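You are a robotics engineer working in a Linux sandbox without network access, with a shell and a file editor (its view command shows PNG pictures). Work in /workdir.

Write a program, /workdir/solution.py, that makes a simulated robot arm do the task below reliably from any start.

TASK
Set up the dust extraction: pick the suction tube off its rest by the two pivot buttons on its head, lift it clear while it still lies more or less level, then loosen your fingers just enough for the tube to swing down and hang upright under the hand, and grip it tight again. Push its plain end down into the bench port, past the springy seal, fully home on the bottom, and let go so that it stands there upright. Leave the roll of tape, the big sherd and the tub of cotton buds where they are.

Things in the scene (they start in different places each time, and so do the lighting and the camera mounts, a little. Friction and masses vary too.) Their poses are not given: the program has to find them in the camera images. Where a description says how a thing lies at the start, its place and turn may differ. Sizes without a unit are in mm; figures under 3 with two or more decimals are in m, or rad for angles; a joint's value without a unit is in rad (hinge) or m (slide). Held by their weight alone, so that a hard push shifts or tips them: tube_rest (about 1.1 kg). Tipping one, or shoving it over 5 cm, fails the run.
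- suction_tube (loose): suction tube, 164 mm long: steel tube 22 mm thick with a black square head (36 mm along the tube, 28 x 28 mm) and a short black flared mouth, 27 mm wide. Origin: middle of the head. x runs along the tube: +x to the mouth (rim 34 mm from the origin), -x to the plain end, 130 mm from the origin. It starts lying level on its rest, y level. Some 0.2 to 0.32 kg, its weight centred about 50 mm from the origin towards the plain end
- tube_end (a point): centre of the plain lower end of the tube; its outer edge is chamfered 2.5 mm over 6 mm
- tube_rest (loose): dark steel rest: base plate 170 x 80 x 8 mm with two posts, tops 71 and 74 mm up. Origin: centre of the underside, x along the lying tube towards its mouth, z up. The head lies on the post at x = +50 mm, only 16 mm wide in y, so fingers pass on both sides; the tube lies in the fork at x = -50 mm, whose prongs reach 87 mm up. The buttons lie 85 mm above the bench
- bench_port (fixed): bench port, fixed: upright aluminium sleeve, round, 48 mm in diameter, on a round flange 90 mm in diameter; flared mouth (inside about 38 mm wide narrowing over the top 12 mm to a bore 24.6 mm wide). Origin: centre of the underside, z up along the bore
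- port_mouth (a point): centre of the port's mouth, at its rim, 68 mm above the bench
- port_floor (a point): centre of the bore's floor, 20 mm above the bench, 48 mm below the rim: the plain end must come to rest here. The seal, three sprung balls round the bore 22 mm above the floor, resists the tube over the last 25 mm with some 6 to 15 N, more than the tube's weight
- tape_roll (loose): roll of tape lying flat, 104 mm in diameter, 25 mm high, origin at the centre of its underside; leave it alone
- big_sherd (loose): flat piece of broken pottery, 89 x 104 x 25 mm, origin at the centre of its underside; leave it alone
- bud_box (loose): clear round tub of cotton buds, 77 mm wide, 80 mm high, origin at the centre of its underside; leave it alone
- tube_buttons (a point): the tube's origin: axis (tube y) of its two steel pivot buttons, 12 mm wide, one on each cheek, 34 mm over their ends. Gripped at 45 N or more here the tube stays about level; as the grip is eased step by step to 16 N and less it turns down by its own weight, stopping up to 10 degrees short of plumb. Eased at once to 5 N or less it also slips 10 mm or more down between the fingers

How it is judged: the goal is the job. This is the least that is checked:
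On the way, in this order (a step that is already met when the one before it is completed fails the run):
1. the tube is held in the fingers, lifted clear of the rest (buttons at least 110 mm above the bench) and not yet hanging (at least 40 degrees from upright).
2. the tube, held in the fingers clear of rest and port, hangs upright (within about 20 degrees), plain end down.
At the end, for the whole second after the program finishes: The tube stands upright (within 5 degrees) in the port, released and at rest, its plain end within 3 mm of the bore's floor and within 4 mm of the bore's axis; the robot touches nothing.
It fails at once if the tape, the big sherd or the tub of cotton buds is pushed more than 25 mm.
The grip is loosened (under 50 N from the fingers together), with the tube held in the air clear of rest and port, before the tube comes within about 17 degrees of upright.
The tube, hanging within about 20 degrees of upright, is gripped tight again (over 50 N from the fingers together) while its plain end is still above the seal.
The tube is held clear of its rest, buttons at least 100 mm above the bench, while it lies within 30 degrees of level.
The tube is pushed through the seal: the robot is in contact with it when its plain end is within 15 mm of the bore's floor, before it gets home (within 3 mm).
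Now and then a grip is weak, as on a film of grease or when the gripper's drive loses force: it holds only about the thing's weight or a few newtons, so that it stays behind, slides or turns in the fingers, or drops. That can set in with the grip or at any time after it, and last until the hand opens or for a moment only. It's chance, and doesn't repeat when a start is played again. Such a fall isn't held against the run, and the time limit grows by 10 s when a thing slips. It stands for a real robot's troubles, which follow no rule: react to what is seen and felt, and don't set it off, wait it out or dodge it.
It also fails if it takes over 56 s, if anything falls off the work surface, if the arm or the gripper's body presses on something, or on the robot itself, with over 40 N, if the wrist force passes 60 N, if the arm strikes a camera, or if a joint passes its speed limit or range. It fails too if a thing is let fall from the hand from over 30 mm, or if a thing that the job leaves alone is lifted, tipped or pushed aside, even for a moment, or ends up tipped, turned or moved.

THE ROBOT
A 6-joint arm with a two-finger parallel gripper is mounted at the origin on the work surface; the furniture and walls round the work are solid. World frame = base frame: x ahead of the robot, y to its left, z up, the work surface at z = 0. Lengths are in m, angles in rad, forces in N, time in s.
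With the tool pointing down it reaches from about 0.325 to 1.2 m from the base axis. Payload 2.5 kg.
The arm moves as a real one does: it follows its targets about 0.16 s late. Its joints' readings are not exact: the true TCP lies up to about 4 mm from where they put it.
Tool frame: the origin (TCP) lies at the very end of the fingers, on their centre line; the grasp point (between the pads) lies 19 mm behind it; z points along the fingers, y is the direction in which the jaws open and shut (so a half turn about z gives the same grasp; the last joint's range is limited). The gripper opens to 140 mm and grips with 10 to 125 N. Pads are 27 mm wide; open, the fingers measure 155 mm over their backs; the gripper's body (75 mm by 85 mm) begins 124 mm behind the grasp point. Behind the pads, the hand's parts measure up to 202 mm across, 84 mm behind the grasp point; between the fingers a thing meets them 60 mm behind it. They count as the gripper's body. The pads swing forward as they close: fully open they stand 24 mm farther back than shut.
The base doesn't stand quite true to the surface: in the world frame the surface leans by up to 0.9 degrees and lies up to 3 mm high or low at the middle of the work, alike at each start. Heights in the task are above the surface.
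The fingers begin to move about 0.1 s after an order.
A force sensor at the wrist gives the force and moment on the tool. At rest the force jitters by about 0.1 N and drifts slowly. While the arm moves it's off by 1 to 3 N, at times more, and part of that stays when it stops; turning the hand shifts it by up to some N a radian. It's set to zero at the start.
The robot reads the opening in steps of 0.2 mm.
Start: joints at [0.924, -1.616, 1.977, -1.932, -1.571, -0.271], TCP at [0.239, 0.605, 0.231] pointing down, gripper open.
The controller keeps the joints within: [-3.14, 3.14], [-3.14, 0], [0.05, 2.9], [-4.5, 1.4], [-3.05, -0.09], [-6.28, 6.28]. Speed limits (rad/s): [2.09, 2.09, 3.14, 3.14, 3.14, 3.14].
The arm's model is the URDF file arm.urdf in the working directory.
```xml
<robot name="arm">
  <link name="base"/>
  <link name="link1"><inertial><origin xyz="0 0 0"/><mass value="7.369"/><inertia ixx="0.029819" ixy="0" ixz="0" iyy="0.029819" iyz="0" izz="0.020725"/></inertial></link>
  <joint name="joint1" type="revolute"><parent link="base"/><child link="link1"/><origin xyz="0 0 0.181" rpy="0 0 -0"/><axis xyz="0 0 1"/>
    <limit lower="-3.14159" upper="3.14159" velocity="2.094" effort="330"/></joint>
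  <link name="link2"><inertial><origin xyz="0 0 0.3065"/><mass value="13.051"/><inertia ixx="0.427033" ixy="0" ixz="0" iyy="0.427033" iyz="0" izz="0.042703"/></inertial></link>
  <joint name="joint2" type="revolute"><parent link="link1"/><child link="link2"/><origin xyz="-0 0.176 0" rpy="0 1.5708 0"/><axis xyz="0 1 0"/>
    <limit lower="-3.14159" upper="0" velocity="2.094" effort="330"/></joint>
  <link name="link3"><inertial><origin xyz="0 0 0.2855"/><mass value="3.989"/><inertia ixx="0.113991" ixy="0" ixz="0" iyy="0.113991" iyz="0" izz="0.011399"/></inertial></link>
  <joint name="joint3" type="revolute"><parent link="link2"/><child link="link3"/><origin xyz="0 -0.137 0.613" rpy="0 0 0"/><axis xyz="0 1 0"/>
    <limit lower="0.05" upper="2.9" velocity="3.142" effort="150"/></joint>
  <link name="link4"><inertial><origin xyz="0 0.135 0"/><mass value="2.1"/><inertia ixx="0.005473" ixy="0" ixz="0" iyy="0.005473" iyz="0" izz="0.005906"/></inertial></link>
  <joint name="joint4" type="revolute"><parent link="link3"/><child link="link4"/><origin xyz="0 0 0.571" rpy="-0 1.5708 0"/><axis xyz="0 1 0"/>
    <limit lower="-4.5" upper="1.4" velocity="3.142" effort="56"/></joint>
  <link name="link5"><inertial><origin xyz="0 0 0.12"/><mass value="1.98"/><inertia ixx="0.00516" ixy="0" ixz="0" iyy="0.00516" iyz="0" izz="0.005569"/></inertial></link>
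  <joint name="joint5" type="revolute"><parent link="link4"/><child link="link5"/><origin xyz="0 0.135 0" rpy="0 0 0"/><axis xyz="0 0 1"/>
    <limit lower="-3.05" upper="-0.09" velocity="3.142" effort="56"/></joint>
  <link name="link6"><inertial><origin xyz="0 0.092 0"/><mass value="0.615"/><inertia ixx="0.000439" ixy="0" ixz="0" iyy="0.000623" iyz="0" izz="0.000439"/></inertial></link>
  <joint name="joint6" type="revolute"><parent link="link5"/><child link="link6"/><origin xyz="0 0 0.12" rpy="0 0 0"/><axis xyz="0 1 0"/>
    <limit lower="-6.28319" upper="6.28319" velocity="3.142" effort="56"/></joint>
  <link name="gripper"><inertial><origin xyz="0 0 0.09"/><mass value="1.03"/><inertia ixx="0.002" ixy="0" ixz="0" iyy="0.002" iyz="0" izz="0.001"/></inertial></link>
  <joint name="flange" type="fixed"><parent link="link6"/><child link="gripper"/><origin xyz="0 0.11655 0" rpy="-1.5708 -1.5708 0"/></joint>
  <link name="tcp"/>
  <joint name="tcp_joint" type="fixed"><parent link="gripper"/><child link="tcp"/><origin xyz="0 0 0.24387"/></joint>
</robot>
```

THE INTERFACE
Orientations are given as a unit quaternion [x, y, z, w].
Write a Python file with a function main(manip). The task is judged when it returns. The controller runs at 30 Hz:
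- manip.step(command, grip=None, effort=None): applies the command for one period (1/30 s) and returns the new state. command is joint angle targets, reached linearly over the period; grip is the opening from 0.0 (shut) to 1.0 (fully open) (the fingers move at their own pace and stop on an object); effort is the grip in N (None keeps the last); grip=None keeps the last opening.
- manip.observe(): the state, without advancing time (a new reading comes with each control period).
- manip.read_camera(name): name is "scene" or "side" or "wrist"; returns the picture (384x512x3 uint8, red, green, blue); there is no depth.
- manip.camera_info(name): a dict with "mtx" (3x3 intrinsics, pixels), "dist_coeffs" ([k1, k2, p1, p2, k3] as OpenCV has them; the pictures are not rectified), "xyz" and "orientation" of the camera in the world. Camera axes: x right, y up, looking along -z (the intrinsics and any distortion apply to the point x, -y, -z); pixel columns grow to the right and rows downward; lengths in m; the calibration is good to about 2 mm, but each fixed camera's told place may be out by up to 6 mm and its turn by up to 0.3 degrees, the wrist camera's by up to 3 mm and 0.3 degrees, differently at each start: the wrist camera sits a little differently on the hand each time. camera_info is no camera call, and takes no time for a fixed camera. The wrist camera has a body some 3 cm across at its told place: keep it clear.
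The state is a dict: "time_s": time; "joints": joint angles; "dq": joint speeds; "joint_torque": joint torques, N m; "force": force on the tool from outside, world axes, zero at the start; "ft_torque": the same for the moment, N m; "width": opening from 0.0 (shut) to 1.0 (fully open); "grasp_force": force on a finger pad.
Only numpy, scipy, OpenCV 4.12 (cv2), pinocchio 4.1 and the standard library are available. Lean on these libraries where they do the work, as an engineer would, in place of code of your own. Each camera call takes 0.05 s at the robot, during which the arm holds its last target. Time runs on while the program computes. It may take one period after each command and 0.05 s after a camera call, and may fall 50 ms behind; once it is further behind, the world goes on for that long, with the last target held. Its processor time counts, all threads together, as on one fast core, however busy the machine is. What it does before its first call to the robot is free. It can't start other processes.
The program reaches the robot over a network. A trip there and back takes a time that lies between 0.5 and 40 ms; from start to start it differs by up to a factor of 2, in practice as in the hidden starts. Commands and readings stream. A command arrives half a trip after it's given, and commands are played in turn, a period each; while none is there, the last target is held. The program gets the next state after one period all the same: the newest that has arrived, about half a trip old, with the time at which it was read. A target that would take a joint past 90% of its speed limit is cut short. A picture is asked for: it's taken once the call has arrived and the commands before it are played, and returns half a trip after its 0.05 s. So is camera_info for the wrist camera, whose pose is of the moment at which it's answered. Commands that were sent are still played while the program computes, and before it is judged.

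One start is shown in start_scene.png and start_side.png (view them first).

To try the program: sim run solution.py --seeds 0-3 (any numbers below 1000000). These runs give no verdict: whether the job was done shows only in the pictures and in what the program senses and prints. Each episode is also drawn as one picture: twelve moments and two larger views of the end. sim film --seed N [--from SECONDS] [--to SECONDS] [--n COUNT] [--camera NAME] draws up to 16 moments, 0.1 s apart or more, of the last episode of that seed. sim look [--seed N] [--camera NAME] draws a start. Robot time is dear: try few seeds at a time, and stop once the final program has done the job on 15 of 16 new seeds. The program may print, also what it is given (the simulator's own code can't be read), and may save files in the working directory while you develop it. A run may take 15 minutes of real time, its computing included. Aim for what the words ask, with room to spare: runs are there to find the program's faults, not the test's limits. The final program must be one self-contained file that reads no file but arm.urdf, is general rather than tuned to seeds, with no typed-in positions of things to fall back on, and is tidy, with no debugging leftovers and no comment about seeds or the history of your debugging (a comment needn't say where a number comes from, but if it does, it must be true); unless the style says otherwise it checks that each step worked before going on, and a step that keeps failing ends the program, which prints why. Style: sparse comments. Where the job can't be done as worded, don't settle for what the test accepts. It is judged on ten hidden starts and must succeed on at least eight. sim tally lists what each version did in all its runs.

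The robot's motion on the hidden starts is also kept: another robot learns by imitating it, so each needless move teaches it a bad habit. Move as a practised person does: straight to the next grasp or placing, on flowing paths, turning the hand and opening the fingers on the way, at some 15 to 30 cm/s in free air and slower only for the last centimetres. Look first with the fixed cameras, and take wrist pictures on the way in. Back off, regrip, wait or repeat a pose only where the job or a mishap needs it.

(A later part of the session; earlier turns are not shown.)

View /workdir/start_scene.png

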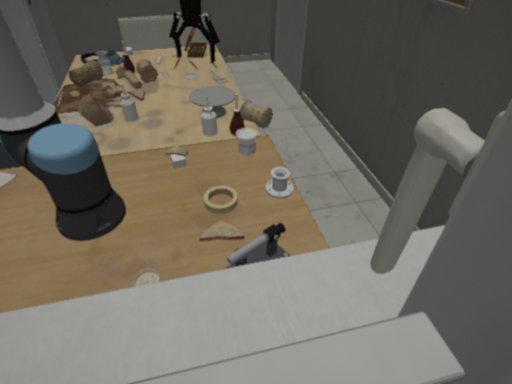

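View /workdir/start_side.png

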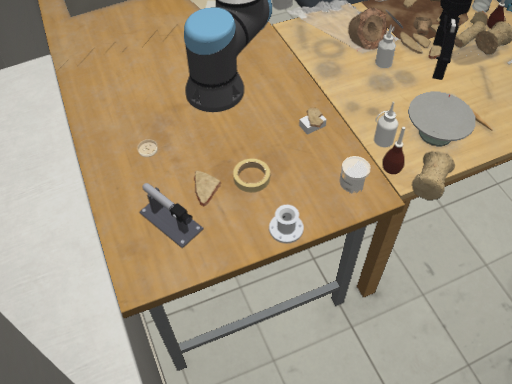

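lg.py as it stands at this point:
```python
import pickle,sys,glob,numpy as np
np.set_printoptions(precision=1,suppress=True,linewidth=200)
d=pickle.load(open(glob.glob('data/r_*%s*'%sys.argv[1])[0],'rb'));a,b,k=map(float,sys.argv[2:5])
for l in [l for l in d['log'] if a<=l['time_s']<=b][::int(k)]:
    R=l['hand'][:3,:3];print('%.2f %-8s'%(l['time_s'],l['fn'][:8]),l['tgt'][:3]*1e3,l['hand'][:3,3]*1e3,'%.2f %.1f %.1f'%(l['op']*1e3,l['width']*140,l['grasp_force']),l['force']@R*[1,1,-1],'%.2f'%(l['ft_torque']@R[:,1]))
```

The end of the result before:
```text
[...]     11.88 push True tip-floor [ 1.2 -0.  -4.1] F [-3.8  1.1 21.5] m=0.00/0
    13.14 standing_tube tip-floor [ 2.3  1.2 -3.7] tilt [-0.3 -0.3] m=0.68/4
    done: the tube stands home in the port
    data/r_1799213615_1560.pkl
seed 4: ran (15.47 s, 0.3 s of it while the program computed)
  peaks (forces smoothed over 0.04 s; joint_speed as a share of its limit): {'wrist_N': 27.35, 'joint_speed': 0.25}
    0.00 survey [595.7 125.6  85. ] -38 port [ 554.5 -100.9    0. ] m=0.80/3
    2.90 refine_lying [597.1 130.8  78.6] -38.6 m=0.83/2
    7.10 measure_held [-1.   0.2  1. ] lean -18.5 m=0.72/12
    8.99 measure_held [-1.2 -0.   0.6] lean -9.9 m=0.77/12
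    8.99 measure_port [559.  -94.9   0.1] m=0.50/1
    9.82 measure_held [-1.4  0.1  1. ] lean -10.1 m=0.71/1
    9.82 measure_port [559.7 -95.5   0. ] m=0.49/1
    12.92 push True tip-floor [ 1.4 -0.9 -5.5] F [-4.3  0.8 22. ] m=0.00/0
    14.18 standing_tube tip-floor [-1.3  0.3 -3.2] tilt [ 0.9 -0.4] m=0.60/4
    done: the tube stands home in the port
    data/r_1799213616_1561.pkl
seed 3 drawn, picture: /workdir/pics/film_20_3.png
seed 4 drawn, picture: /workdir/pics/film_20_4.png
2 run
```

```bash
cd /workdir; python lg.py _1560 3.5 13 3; echo; python lg.py _1561 4 13 3
```

View /workdir/pics/film_20_4.png

```text
3.50 reach    [ 621.1 -140.6  243.8] [ 601.3 -100.8  249.8] 54.00 54.1 0.0 [-0.6  0.2  0.4] -0.01
3.60 reach    [ 633.4 -164.6  231.1] [ 614.2 -125.8  246.4] 54.00 54.1 0.0 [-0.5 -0.2  1.2] -0.00
3.70 reach    [ 643.7 -184.5  212.5] [ 626.8 -150.1  237.3] 54.00 54.1 0.0 [0.6 0.6 0.9] -0.00
3.80 reach    [ 650.6 -197.9  192.1] [ 637.9 -171.9  222.3] 54.00 54.1 0.0 [0.8 0.4 0.3] 0.02
3.90 reach    [ 654.  -204.6  174.9] [ 646.2 -188.6  203.6] 54.00 54.1 0.0 [0.4 1.2 0.1] 0.01
4.06 descend  [ 654.8 -206.3  164. ] [ 652.6 -202.1  178. ] 54.00 54.1 0.0 [-0.1  1.4 -0.6] -0.01
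4.16 descend  [ 654.4 -205.7  157.3] [ 654.1 -204.9  169.1] 54.00 54.1 0.0 [ 0.5  0.7 -0.4] 0.01
4.26 descend  [ 653.6 -204.8  149. ] [ 654.3 -205.5  161.5] 54.00 54.1 0.0 [ 0.2  0.6 -0.1] 0.01
4.36 descend  [ 653.3 -204.4  135.5] [ 654.1 -205.2  153.5] 54.00 54.1 0.0 [-0.2  0.8  0.4] -0.00
4.46 descend  [ 653.3 -204.4  118.9] [ 653.7 -204.7  142.3] 54.00 54.1 0.0 [-0.4 -0.   0.8] -0.01
4.56 descend  [ 653.3 -204.4  102.9] [ 653.6 -204.6  127.8] 54.00 54.1 0.0 [-0.  -0.2 -0. ] -0.00
4.66 descend  [ 653.3 -204.4   91.1] [ 653.4 -204.5  112.2] 54.00 54.1 0.0 [ 0.2  0.1 -0.2] -0.01
4.76 descend  [ 653.3 -204.4   85. ] [ 653.3 -204.4   98.8] 54.00 54.1 0.0 [-0.  -0.1 -1.2] -0.01
4.86 descend  [ 653.3 -204.4   83.5] [ 653.1 -204.3   89.8] 54.00 54.1 0.0 [ 0.1 -0.1 -1.2] -0.01
4.96 descend  [ 653.3 -204.4   83.5] [ 653.1 -204.3   85.4] 54.00 54.1 0.0 [-0.1  0.2 -0.7] -0.01
5.06 lift     [ 653.3 -204.4   83.5] [ 653.2 -204.3   84. ] 0.00 54.1 0.0 [-0.   0.3 -0.3] 0.00
5.16 lift     [ 653.3 -204.4   83.5] [ 653.2 -204.4   83.6] 0.00 42.0 0.0 [-0.   0.4 -0.3] -0.00
5.26 lift     [ 653.3 -204.4   83.5] [ 653.6 -204.5   83.9] 0.00 31.0 69.0 [-0.4 -0.2  5. ] -0.16
5.36 lift     [ 653.3 -204.4   83.7] [ 653.6 -204.5   83.9] 0.00 31.0 69.0 [-0.7 -0.6  5.1] -0.26
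5.46 lift     [ 653.3 -204.4   86.8] [ 653.5 -204.5   84. ] 0.00 31.0 68.5 [ 0.5  0.6 -1. ] 0.13
5.56 lift     [ 653.3 -204.4   96.1] [ 653.1 -204.2   85.5] 0.00 31.0 68.6 [ 0.2  0.4 -3.7] 0.08
5.66 lift     [ 653.3 -204.4  113.1] [ 652.8 -204.1   91.7] 0.00 30.8 68.6 [-0.1  0.2 -4.3] 0.15
5.76 lift     [ 653.3 -204.4  136.7] [ 652.9 -204.1  104.5] 0.00 30.8 68.6 [ 0.1  0.1 -4.1] 0.16
5.86 carry    [ 653.3 -204.4  163.8] [ 653.  -204.2  124.1] 0.00 30.8 68.6 [-0.2  0.2 -4.3] 0.16
5.96 carry    [ 652.9 -203.7  190.2] [ 653.3 -204.4  148.6] 0.00 30.8 68.6 [ 0.3  0.3 -3.4] 0.17
6.06 swing    [ 651.6 -200.9  211.9] [ 653.3 -204.1  174.5] 32.73 30.8 68.6 [-0.7  1.  -2.4] 0.16
6.16 swing    [ 648.5 -194.8  226.3] [ 652.5 -202.3  198. ] 33.14 32.9 23.8 [-0.3  1.5 -2.5] 0.20
6.26 swing    [ 643.4 -184.6  233.3] [ 650.2 -197.7  216.1] 33.21 33.2 15.2 [ 0.2  0.  -1.6] 0.17
6.36 swing    [ 636.2 -170.1  235. ] [ 646.1 -189.6  227.3] 33.30 33.4 13.9 [ 0.3  0.6 -2. ] 0.10
6.46 swing    [ 627.1 -152.   235. ] [ 640.  -177.4  232.5] 33.38 33.4 12.2 [-0.1  1.5 -2.2] -0.02
6.56 swing    [ 616.8 -131.2  235. ] [ 631.9 -161.4  234.1] 33.45 33.5 10.7 [-0.2  0.8 -3.3] -0.00
6.66 swing    [ 605.9 -109.4  235. ] [ 622.5 -142.3  234.6] 33.51 33.5 9.3 [ 1.  -0.3 -3.8] 0.30
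6.76 swing    [595.  -87.5 235. ] [ 612.2 -121.4  234.8] 33.57 33.5 8.3 [ 1.3 -0.1 -2.9] 0.16
6.86 swing    [584.1 -65.6 235. ] [601.4 -99.8 234.8] 33.61 33.7 7.3 [ 0.8 -0.2 -3.7] 0.24
6.96 swing    [573.1 -43.7 235. ] [590.5 -78.  234.9] 33.65 33.7 6.5 [ 0.1 -0.2 -3.2] -0.08
7.06 swing    [562.2 -21.8 235. ] [579.6 -56.1 234.9] 33.67 33.7 5.8 [-0.   0.5 -2.9] -0.19
7.16 swing    [551.3   0.2 235. ] [568.7 -34.1 234.9] 33.67 33.7 5.5 [-0.   0.6 -3.5] 0.04
7.26 swing    [540.4  22.1 235. ] [557.8 -12.2 234.8] 33.67 33.7 5.5 [ 0.4  0.4 -3.5] 0.14
7.36 swing    [529.4  44.  235. ] [546.8   9.7 234.8] 0.00 33.7 5.5 [-0.2  0.4 -3.3] -0.02
7.46 swing    [518.8  65.2 235. ] [535.9  31.6 234.8] 0.00 29.4 100.1 [-0.3  0.1 -3.1] -0.06
7.56 carry    [509.3  84.4 235. ] [525.3  53.  234.9] 0.00 29.4 100.1 [ 0.3  0.6 -3.4] -0.02
7.66 carry    [501.4 100.2 235. ] [515.2  73.  234.8] 0.00 29.4 100.1 [-0.7  0.1 -3.3] -0.02
7.76 carry    [495.6 111.8 235. ] [506.5  90.4 234.8] 0.00 29.4 100.1 [-0.6 -0.4 -3.1] -0.03
7.86 carry    [491.9 119.3 235. ] [499.5 104.1 234.8] 0.00 29.4 100.1 [-0.7 -0.1 -3. ] -0.02
7.96 carry    [490.  123.1 235. ] [494.5 113.9 234.7] 0.00 29.4 100.1 [-0.3 -0.5 -2.9] -0.02
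8.06 carry    [489.4 124.2 235. ] [491.5 119.9 234.8] 0.00 29.4 100.1 [ 0.  -0.1 -3.1] -0.02
8.28 line_up  [489.4 124.3 235. ] [489.3 124.  234.7] 0.00 29.4 100.1 [-0.2  0.1 -3.2] -0.01
8.38 line_up  [489.3 124.4 234. ] [489.2 124.2 234.7] 0.00 29.4 100.1 [-0.1  0.4 -3.1] -0.01
8.47 line_up  [489.3 124.6 230.5] [489.2 124.4 234.1] 0.00 29.4 100.1 [-0.2  0.4 -2.7] -0.01
8.57 line_up  [489.2 124.9 224.6] [489.2 124.5 231.7] 0.00 29.4 100.1 [ 0.1  0.4 -2.6] 0.00
8.68 line_up  [489.1 125.3 218.3] [489.1 124.8 227.2] 0.00 29.4 100.1 [ 0.   0.2 -2.5] 0.05
8.78 line_up  [489.  125.6 213.8] [489.  125.1 221.5] 0.00 29.4 100.1 [ 0.  -0.1 -3.2] 0.11
8.88 line_up  [489.  125.7 212.1] [488.8 125.4 216.5] 0.00 29.4 100.1 [-0.   0.4 -3.5] 0.16
9.04 push     [489.  125.7 211.8] [488.8 125.7 212.5] 0.00 29.4 100.1 [ 0.3 -0.  -3.3] 0.18
9.14 push     [489.1 125.7 209.8] [488.8 125.7 211.8] 0.00 29.4 100.1 [ 0.1  0.3 -3. ] 0.18
9.24 push     [489.4 125.8 206. ] [488.9 125.7 210.4] 0.00 29.4 100.1 [-0.1  0.2 -2.7] 0.18
9.34 push     [489.4 125.8 202. ] [489.1 125.8 207.6] 0.00 29.4 100.1 [-0.1  0.2 -2.8] 0.20
9.44 push     [489.4 125.8 198. ] [489.2 125.8 203.9] 0.00 29.4 100.1 [-0.1  0.1 -2.9] 0.19
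9.54 push     [489.4 125.8 194. ] [489.2 125.8 200. ] 0.00 29.4 100.1 [ 0.2  0.3 -2.8] 0.18
9.64 push     [489.4 125.8 190. ] [489.2 125.8 196.1] 0.00 29.4 100.1 [ 0.1 -0.1 -3. ] 0.19
9.74 push     [489.4 125.8 186. ] [489.2 125.8 192.1] 0.00 29.4 100.1 [ 0.3  0.5 -2.8] 0.20
9.84 push     [489.4 125.8 182. ] [489.2 125.8 188.1] 0.00 29.4 100.1 [ 0.1  0.3 -3. ] 0.20
9.94 push     [489.4 125.8 178. ] [489.2 125.8 184.1] 0.00 29.4 100.1 [ 0.1  0.4 -2.7] 0.19
10.04 push     [489.4 125.8 174. ] [489.2 125.8 180.1] 0.00 29.4 100.1 [ 0.3 -0.2 -3.2] 0.20
10.14 push     [489.4 125.8 170. ] [489.2 125.8 176.1] 0.00 29.4 100.1 [-0.1 -0.  -3. ] 0.19
10.24 push     [489.4 125.8 166. ] [489.2 125.8 172.1] 0.00 29.4 100.1 [ 0.3  0.7 -3. ] 0.19
10.34 push     [489.4 125.8 162.2] [489.2 125.8 168.1] 0.00 29.4 100.2 [-0.2  0.6 -2.9] 0.15
10.44 push     [489.4 125.8 159.4] [489.5 125.8 164.5] 0.00 29.4 100.6 [-0.8  0.3  0.9] 0.00
10.54 push     [489.4 125.8 157.5] [489.4 125.8 161.2] 0.00 29.4 100.5 [-0.1  0.1  0.4] 0.08
10.64 push     [489.4 125.8 156.2] [489.4 125.8 158.9] 0.00 29.4 100.5 [-0.2  0.3 -0.3] 0.10
10.74 push     [489.4 125.8 155.3] [489.4 125.8 157.2] 0.00 29.4 100.5 [ 0.3  0.3 -0.5] 0.13
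10.84 push     [489.4 125.8 154.5] [489.4 125.8 156. ] 0.00 29.4 100.4 [ 0.2  0.3 -0.6] 0.13
10.94 push     [489.4 125.8 153.7] [489.4 125.8 155. ] 0.00 29.4 100.5 [-0.3  0.4  0.4] 0.05
11.04 push     [489.4 125.8 152.9] [489.4 125.8 154.2] 0.00 29.4 100.5 [-0.2  0.3 -0. ] 0.07
11.14 push     [489.4 125.8 152.1] [489.4 125.8 153.4] 0.00 29.4 100.5 [-0.2  0.3  0.5] 0.04
11.24 push     [489.4 125.8 151.3] [489.4 125.8 152.6] 0.00 29.4 100.5 [-0.5  0.2  0.8] 0.02
11.34 push     [489.4 125.8 150.5] [489.4 125.8 151.8] 0.00 29.4 100.5 [-0.3  0.3  0.6] 0.02
11.44 push     [489.4 125.8 149.7] [489.4 125.8 151. ] 0.00 29.4 100.5 [-0.5  0.2  1. ] 0.01
11.54 push     [489.4 125.8 148.9] [489.4 125.8 150.2] 0.00 29.4 100.5 [-0.6  0.3  0.8] -0.01
11.64 push     [489.4 125.8 148.1] [489.4 125.8 149.4] 0.00 29.4 100.5 [-0.4  0.2  1.5] 0.00
11.74 push     [489.4 125.8 147.3] [489.5 125.8 148.7] 0.00 29.4 101.2 [-1.2 -0.6  7.6] -0.32
11.84 push     [489.4 125.8 146.5] [490.1 125.8 148.6] 0.00 29.4 102.2 [-3.8 -1.8 17.7] -1.22
11.94 seat     [489.3 125.8 146.3] [490.7 125.8 148.4] 54.00 29.4 103.1 [-5.5 -3.2 27.4] -1.84
12.04 seat     [489.3 125.8 146.3] [490.  125.8 147.4] 54.00 41.4 0.0 [-0.3  0.1 -0.9] 0.08
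12.14 seat     [489.3 125.8 146.5] [489.4 125.8 146.4] 54.00 53.9 0.0 [ 0.   0.2 -0.2] 0.12
12.24 seat     [489.3 125.8 150.1] [489.3 125.8 146.5] 54.00 54.1 0.0 [-0.   0.2 -0.4] 0.12
12.34 seat     [489.3 125.8 160.1] [489.2 125.8 148.7] 54.00 54.1 0.0 [-0.1  0.4 -1. ] 0.13
12.44 seat     [489.3 125.8 176.1] [489.1 125.8 155.6] 54.00 54.1 0.0 [ 0.1  0.3 -1.5] 0.13
12.54 seat     [489.3 125.8 194.2] [489.2 125.8 168.1] 54.00 54.1 0.0 [ 0.2  0.3 -0.8] 0.13
12.64 seat     [489.3 125.8 209.4] [489.5 125.8 184.2] 54.00 54.1 0.0 [ 0.3  0.7 -0.1] 0.13
12.74 seat     [489.3 125.8 218.3] [489.7 125.8 200.1] 54.00 54.1 0.0 [ 0.3 -0.   0.2] 0.13
12.84 seat     [489.3 125.8 221.1] [489.7 125.8 211.9] 54.00 54.1 0.0 [-0.3  0.2  0.6] 0.12
12.94 seat     [489.3 125.8 221.3] [489.6 125.8 218.1] 54.00 54.1 0.0 [0.5 0.1 0.4] 0.12

4.00 lift     [597.1 130.8  78.6] [597.  130.8  79. ] 0.00 54.1 0.0 [-0.2 -0.7 -0.1] -0.00
4.10 lift     [597.1 130.8  78.6] [597.1 130.8  78.7] 0.00 33.8 3.2 [ 0.3 -3.5  0.2] 0.20
4.20 lift     [597.1 130.8  78.6] [597.4 130.8  79. ] 0.00 31.1 68.8 [-1.6 -0.3  6.3] -0.47
4.30 lift     [597.1 130.8  79.4] [597.4 130.8  79. ] 0.00 31.1 68.9 [-1.4 -0.3  5.7] -0.41
4.40 lift     [597.1 130.8  84.3] [597.1 130.8  79.2] 0.00 31.1 68.5 [-0.1 -0.9 -1.7] 0.06
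4.50 lift     [597.1 130.8  96.3] [596.8 130.8  82.2] 0.00 31.1 68.6 [-0.2 -0.9 -4. ] 0.17
4.60 lift     [597.1 130.8 116.1] [596.6 130.8  90.6] 0.00 31.1 68.6 [-0.3 -0.8 -4.5] 0.15
4.70 lift     [597.1 130.8 141.7] [596.7 130.7 106.1] 0.00 31.1 68.6 [ 0.2 -0.8 -4. ] 0.15
4.80 carry    [597.1 130.7 169.6] [597.  130.7 127.9] 0.00 31.1 68.6 [ 0.4 -0.7 -2.6] 0.15
4.90 carry    [596.9 129.9 195.5] [597.3 130.6 153.7] 0.00 31.1 68.6 [ 0.1 -1.3 -2.9] 0.15
5.00 swing    [596.4 127.2 215.9] [597.5 130.1 179.8] 33.03 31.1 68.6 [-0.5 -1.3 -1.9] 0.12
5.10 swing    [595.5 121.9 228.6] [597.2 128.2 202.6] 33.41 33.1 19.9 [-0.6 -1.9 -2.2] 0.12
5.20 swing    [594.  113.7 234. ] [596.4 124.3 219.3] 33.41 33.5 11.1 [-0.5 -1.2 -1.4] 0.04
5.30 swing    [591.9 102.6 235. ] [595.  117.7 229. ] 33.41 33.5 11.0 [-1.  -1.6 -1.2] -0.06
5.40 swing    [589.4  89.1 235. ] [593.1 108.2 233. ] 0.00 33.5 10.8 [-0.9 -1.2 -2.6] -0.05
5.50 swing    [586.7  74.1 235. ] [590.8  96.2 234.3] 0.00 31.0 68.6 [ 2.4 -1.2 -3.9] 1.22
5.60 swing    [583.8  58.7 235. ] [588.2  82.3 234.6] 0.00 29.9 98.0 [ 0.3 -1.6 -2.6] 0.25
5.70 carry    [581.   43.2 235. ] [585.4  67.4 234.7] 0.00 29.9 98.0 [ 0.3 -0.9 -1.8] 0.07
5.80 carry    [578.2  27.8 235. ] [582.6  52.1 234.8] 0.00 29.9 98.0 [ 0.  -1.1 -1.9] 0.04
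5.90 carry    [575.3  12.4 235. ] [579.8  36.7 234.8] 0.00 29.9 98.0 [-0.3 -0.4 -2.5] 0.05
6.00 carry    [572.5  -3.1 235. ] [577.   21.3 234.8] 0.00 29.9 98.0 [ 0.  -0.5 -2.7] 0.05
6.10 carry    [569.6 -18.5 235. ] [574.2   5.9 234.8] 0.00 29.9 98.0 [-0.6 -1.1 -2.5] 0.06
6.20 carry    [566.8 -34.  235. ] [571.3  -9.5 234.8] 0.00 29.9 98.0 [-0.5 -1.5 -2.3] 0.06
6.30 carry    [564.  -49.4 235. ] [568.5 -25.  234.8] 0.00 29.9 98.0 [-0.4 -0.5 -2.5] 0.05
6.40 carry    [561.3 -64.  235. ] [565.7 -40.3 234.8] 0.00 29.9 98.0 [ 0.3 -0.9 -2.5] 0.07
6.50 carry    [558.9 -76.7 235. ] [562.9 -55.2 234.8] 0.00 29.9 98.0 [-0.6 -1.  -2.9] 0.07
6.60 carry    [557.1 -86.9 235. ] [560.4 -68.8 234.8] 0.00 29.9 98.0 [-0.2 -0.7 -2.6] 0.09
6.70 carry    [555.7 -94.1 235. ] [558.2 -80.3 234.8] 0.00 29.9 98.0 [ 0.3 -0.4 -2.8] 0.10
6.80 carry    [554.9 -98.5 235. ] [556.6 -89.1 234.8] 0.00 29.9 98.0 [-0.5 -0.6 -2.8] 0.10
6.90 carry    [ 554.6 -100.4  235. ] [555.5 -95.1 234.8] 0.00 29.9 98.0 [ 0.2 -0.9 -2.5] 0.10
7.00 carry    [ 554.5 -100.9  235. ] [554.8 -98.5 234.8] 0.00 29.9 98.0 [ 0.2 -0.6 -2.6] 0.09
7.23 swing    [ 554.5 -100.9  235. ] [ 554.4 -100.7  234.8] 31.88 29.9 98.0 [-0.1 -0.9 -2.5] 0.06
7.33 swing    [ 554.5 -100.9  235. ] [ 554.4 -100.8  234.8] 33.07 32.2 41.8 [ 0.1 -1.  -2.4] 0.10
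7.43 swing    [ 554.5 -100.9  235. ] [ 554.4 -100.8  234.8] 33.13 33.2 17.3 [ 0.2 -1.  -2.7] 0.24
7.53 swing    [ 554.5 -100.9  235. ] [ 554.3 -100.8  234.8] 33.24 33.2 16.1 [-0.1 -0.9 -2.6] 0.13
7.63 swing    [ 554.5 -100.9  235. ] [ 554.3 -100.8  234.8] 33.33 33.4 14.2 [-0.4 -0.9 -2.6] 0.00
7.73 swing    [ 554.5 -100.9  235. ] [ 554.4 -100.8  234.8] 33.41 33.4 12.5 [-0.4 -1.  -2.5] -0.00
7.83 swing    [ 554.5 -100.9  235. ] [ 554.4 -100.8  234.8] 33.48 33.5 11.0 [-0.1 -1.  -2.5] 0.05
7.93 swing    [ 554.5 -100.9  235. ] [ 554.4 -100.8  234.8] 33.54 33.5 9.6 [-0.2 -1.  -2.6] 0.10
8.03 swing    [ 554.5 -100.9  235. ] [ 554.3 -100.8  234.8] 33.60 33.7 8.5 [-0.2 -1.1 -2.6] 0.10
8.13 swing    [ 554.5 -100.9  235. ] [ 554.3 -100.8  234.8] 33.64 33.7 7.4 [-0.1 -1.1 -2.7] 0.06
8.23 swing    [ 554.5 -100.9  235. ] [ 554.3 -100.8  234.8] 33.69 33.7 6.5 [-0.2 -1.  -2.6] 0.03
8.33 swing    [ 554.5 -100.9  235. ] [ 554.3 -100.8  234.8] 33.72 33.7 5.7 [-0.3 -1.1 -2.5] 0.05
8.43 swing    [ 554.5 -100.9  235. ] [ 554.3 -100.8  234.8] 33.75 33.8 5.0 [-0.1 -1.1 -2.6] 0.03
8.53 swing    [ 554.5 -100.9  235. ] [ 554.3 -100.8  234.8] 33.75 33.8 4.6 [-0.2 -1.  -2.5] 0.02
8.63 swing    [ 554.5 -100.9  235. ] [ 554.3 -100.8  234.8] 33.75 33.8 4.6 [-0.1 -0.9 -2.6] 0.06
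8.73 swing    [ 554.5 -100.9  235. ] [ 554.4 -100.8  234.8] 0.00 33.8 4.6 [-0.  -1.  -2.7] 0.09
8.83 swing    [ 554.5 -100.9  235. ] [ 554.3 -100.8  234.8] 0.00 31.1 63.6 [-0.3 -1.  -2.9] 0.02
8.93 swing    [ 554.5 -100.9  235. ] [ 554.3 -100.8  234.8] 0.00 29.9 98.3 [-0.2 -1.  -2.6] 0.05
9.16 line_up  [ 554.6 -100.8  234.6] [ 554.3 -100.8  234.8] 0.00 29.9 98.3 [-0.2 -1.  -2.6] 0.04
9.26 line_up  [ 555.2 -100.2  231.8] [ 554.5 -100.8  234.5] 0.00 29.9 98.3 [ 0.2 -0.8 -2.1] 0.06
9.36 line_up  [556.4 -99.  226.3] [ 555.  -100.5  232.7] 0.00 29.9 98.4 [ 0.4 -0.7 -1.8] 0.03
9.46 line_up  [557.9 -97.5 219.5] [556.  -99.7 228.6] 0.00 29.9 98.4 [ 0.2 -0.6 -1.6] -0.05
9.56 line_up  [559.1 -96.3 214. ] [557.3 -98.4 222.7] 0.00 29.9 98.4 [-0.  -0.6 -2. ] -0.24
9.66 line_up  [559.7 -95.7 211.3] [558.3 -97.  216.9] 0.00 29.9 98.4 [-0.7 -0.8 -2.4] -0.44
9.76 line_up  [559.8 -95.6 210.9] [558.9 -96.  212.9] 0.00 29.9 98.4 [-1.2 -0.6 -2.8] -0.55
9.92 push     [560.  -95.7 209.5] [559.4 -95.5 210.8] 0.00 29.9 98.4 [-0.7 -0.6 -2.4] -0.56
10.02 push     [560.6 -96.  206.2] [559.7 -95.6 209.8] 0.00 29.9 98.4 [-0.6 -0.6 -2.2] -0.54
10.12 push     [560.8 -96.1 202.2] [560.2 -95.8 207.5] 0.00 29.9 98.4 [-0.7 -0.7 -2.4] -0.54
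10.22 push     [560.8 -96.1 198.2] [560.5 -95.9 204. ] 0.00 29.9 98.4 [-0.7 -1.2 -2. ] -0.55
10.32 push     [560.8 -96.1 194.2] [560.6 -96.  200.2] 0.00 29.9 98.4 [-0.7 -0.7 -2.8] -0.55
10.42 push     [560.8 -96.1 190.2] [560.6 -96.  196.2] 0.00 29.9 98.4 [-1.  -0.8 -2.5] -0.56
10.52 push     [560.8 -96.1 186.2] [560.6 -96.  192.2] 0.00 29.9 98.4 [-0.8 -0.7 -2.7] -0.55
10.62 push     [560.8 -96.1 182.2] [560.6 -96.  188.2] 0.00 29.9 98.4 [-0.8 -0.7 -2.4] -0.55
10.72 push     [560.8 -96.1 178.2] [560.6 -96.  184.2] 0.00 29.9 98.4 [-0.5 -0.5 -2.6] -0.55
10.82 push     [560.8 -96.1 174.2] [560.6 -96.  180.2] 0.00 29.9 98.4 [-0.7 -0.7 -2.7] -0.55
10.92 push     [560.8 -96.1 170.2] [560.6 -96.  176.2] 0.00 29.9 98.4 [-0.8 -0.9 -2.5] -0.56
11.02 push     [560.8 -96.1 166.2] [560.6 -96.  172.2] 0.00 29.9 98.4 [-0.7 -1.  -2.1] -0.55
11.12 push     [560.8 -96.1 162.2] [560.6 -96.  168.2] 0.00 29.9 98.4 [-0.8 -0.6 -2.1] -0.57
11.22 push     [560.8 -96.1 159. ] [560.6 -96.  164.3] 0.00 29.9 98.7 [-0.5  0.2  0.8] -0.45
11.32 push     [560.8 -96.1 156.8] [560.9 -96.2 161.2] 0.00 29.9 98.8 [-0.6 -0.6  1. ] -0.47
11.42 push     [560.8 -96.1 155.3] [560.8 -96.1 158.4] 0.00 29.9 98.8 [-0.1 -0.6  0.6] -0.36
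11.52 push     [560.8 -96.1 154.3] [560.8 -96.1 156.4] 0.00 29.9 98.8 [-0.4 -0.8  0.8] -0.43
11.62 push     [560.8 -96.1 153.5] [560.8 -96.1 155. ] 0.00 29.9 98.7 [-0.6 -0.5  0.7] -0.48
11.72 push     [560.8 -96.1 152.7] [560.8 -96.1 154.1] 0.00 29.9 98.8 [ 0.2 -0.8  0.6] -0.38
11.82 push     [560.8 -96.1 151.9] [560.8 -96.1 153.2] 0.00 29.9 98.7 [-0.1 -0.6  0.9] -0.45
11.92 push     [560.8 -96.1 151.1] [560.8 -96.2 152.4] 0.00 29.9 98.7 [-0.3 -0.5  1.1] -0.46
12.02 push     [560.8 -96.1 150.3] [560.8 -96.1 151.6] 0.00 29.9 98.7 [-0.1 -0.6  1.8] -0.43
12.12 push     [560.8 -96.1 149.5] [560.8 -96.1 150.8] 0.00 29.9 98.8 [ 0.  -0.8  0.2] -0.43
12.22 push     [560.8 -96.1 148.7] [560.8 -96.1 150. ] 0.00 29.9 98.8 [-0.2 -0.7  2.3] -0.39
12.32 push     [560.8 -96.1 147.9] [560.8 -96.1 149.2] 0.00 29.9 98.7 [-0.4 -0.7  0.5] -0.48
12.42 push     [560.8 -96.1 147.1] [560.9 -96.2 148.4] 0.00 29.9 98.7 [-0.2 -0.7  1. ] -0.42
12.52 push     [560.8 -96.1 146.3] [560.9 -96.2 147.6] 0.00 29.9 98.7 [-0.2 -0.7  1. ] -0.43
12.62 push     [560.8 -96.1 145.5] [560.8 -96.1 146.8] 0.00 29.9 98.7 [-0.3 -0.8  1.4] -0.43
12.72 push     [560.8 -96.1 144.7] [560.9 -96.2 146. ] 0.00 29.9 99.2 [-0.1 -0.2  6. ] -0.35
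12.82 push     [560.8 -96.1 143.9] [561.4 -96.5 145.9] 0.00 29.9 100.0 [ 0.3  0.5 13.9] -0.34
12.92 push     [560.7 -96.1 143.1] [561.9 -96.8 145.8] 0.00 29.9 100.9 [ 0.1  2.  22.3] -0.45
```

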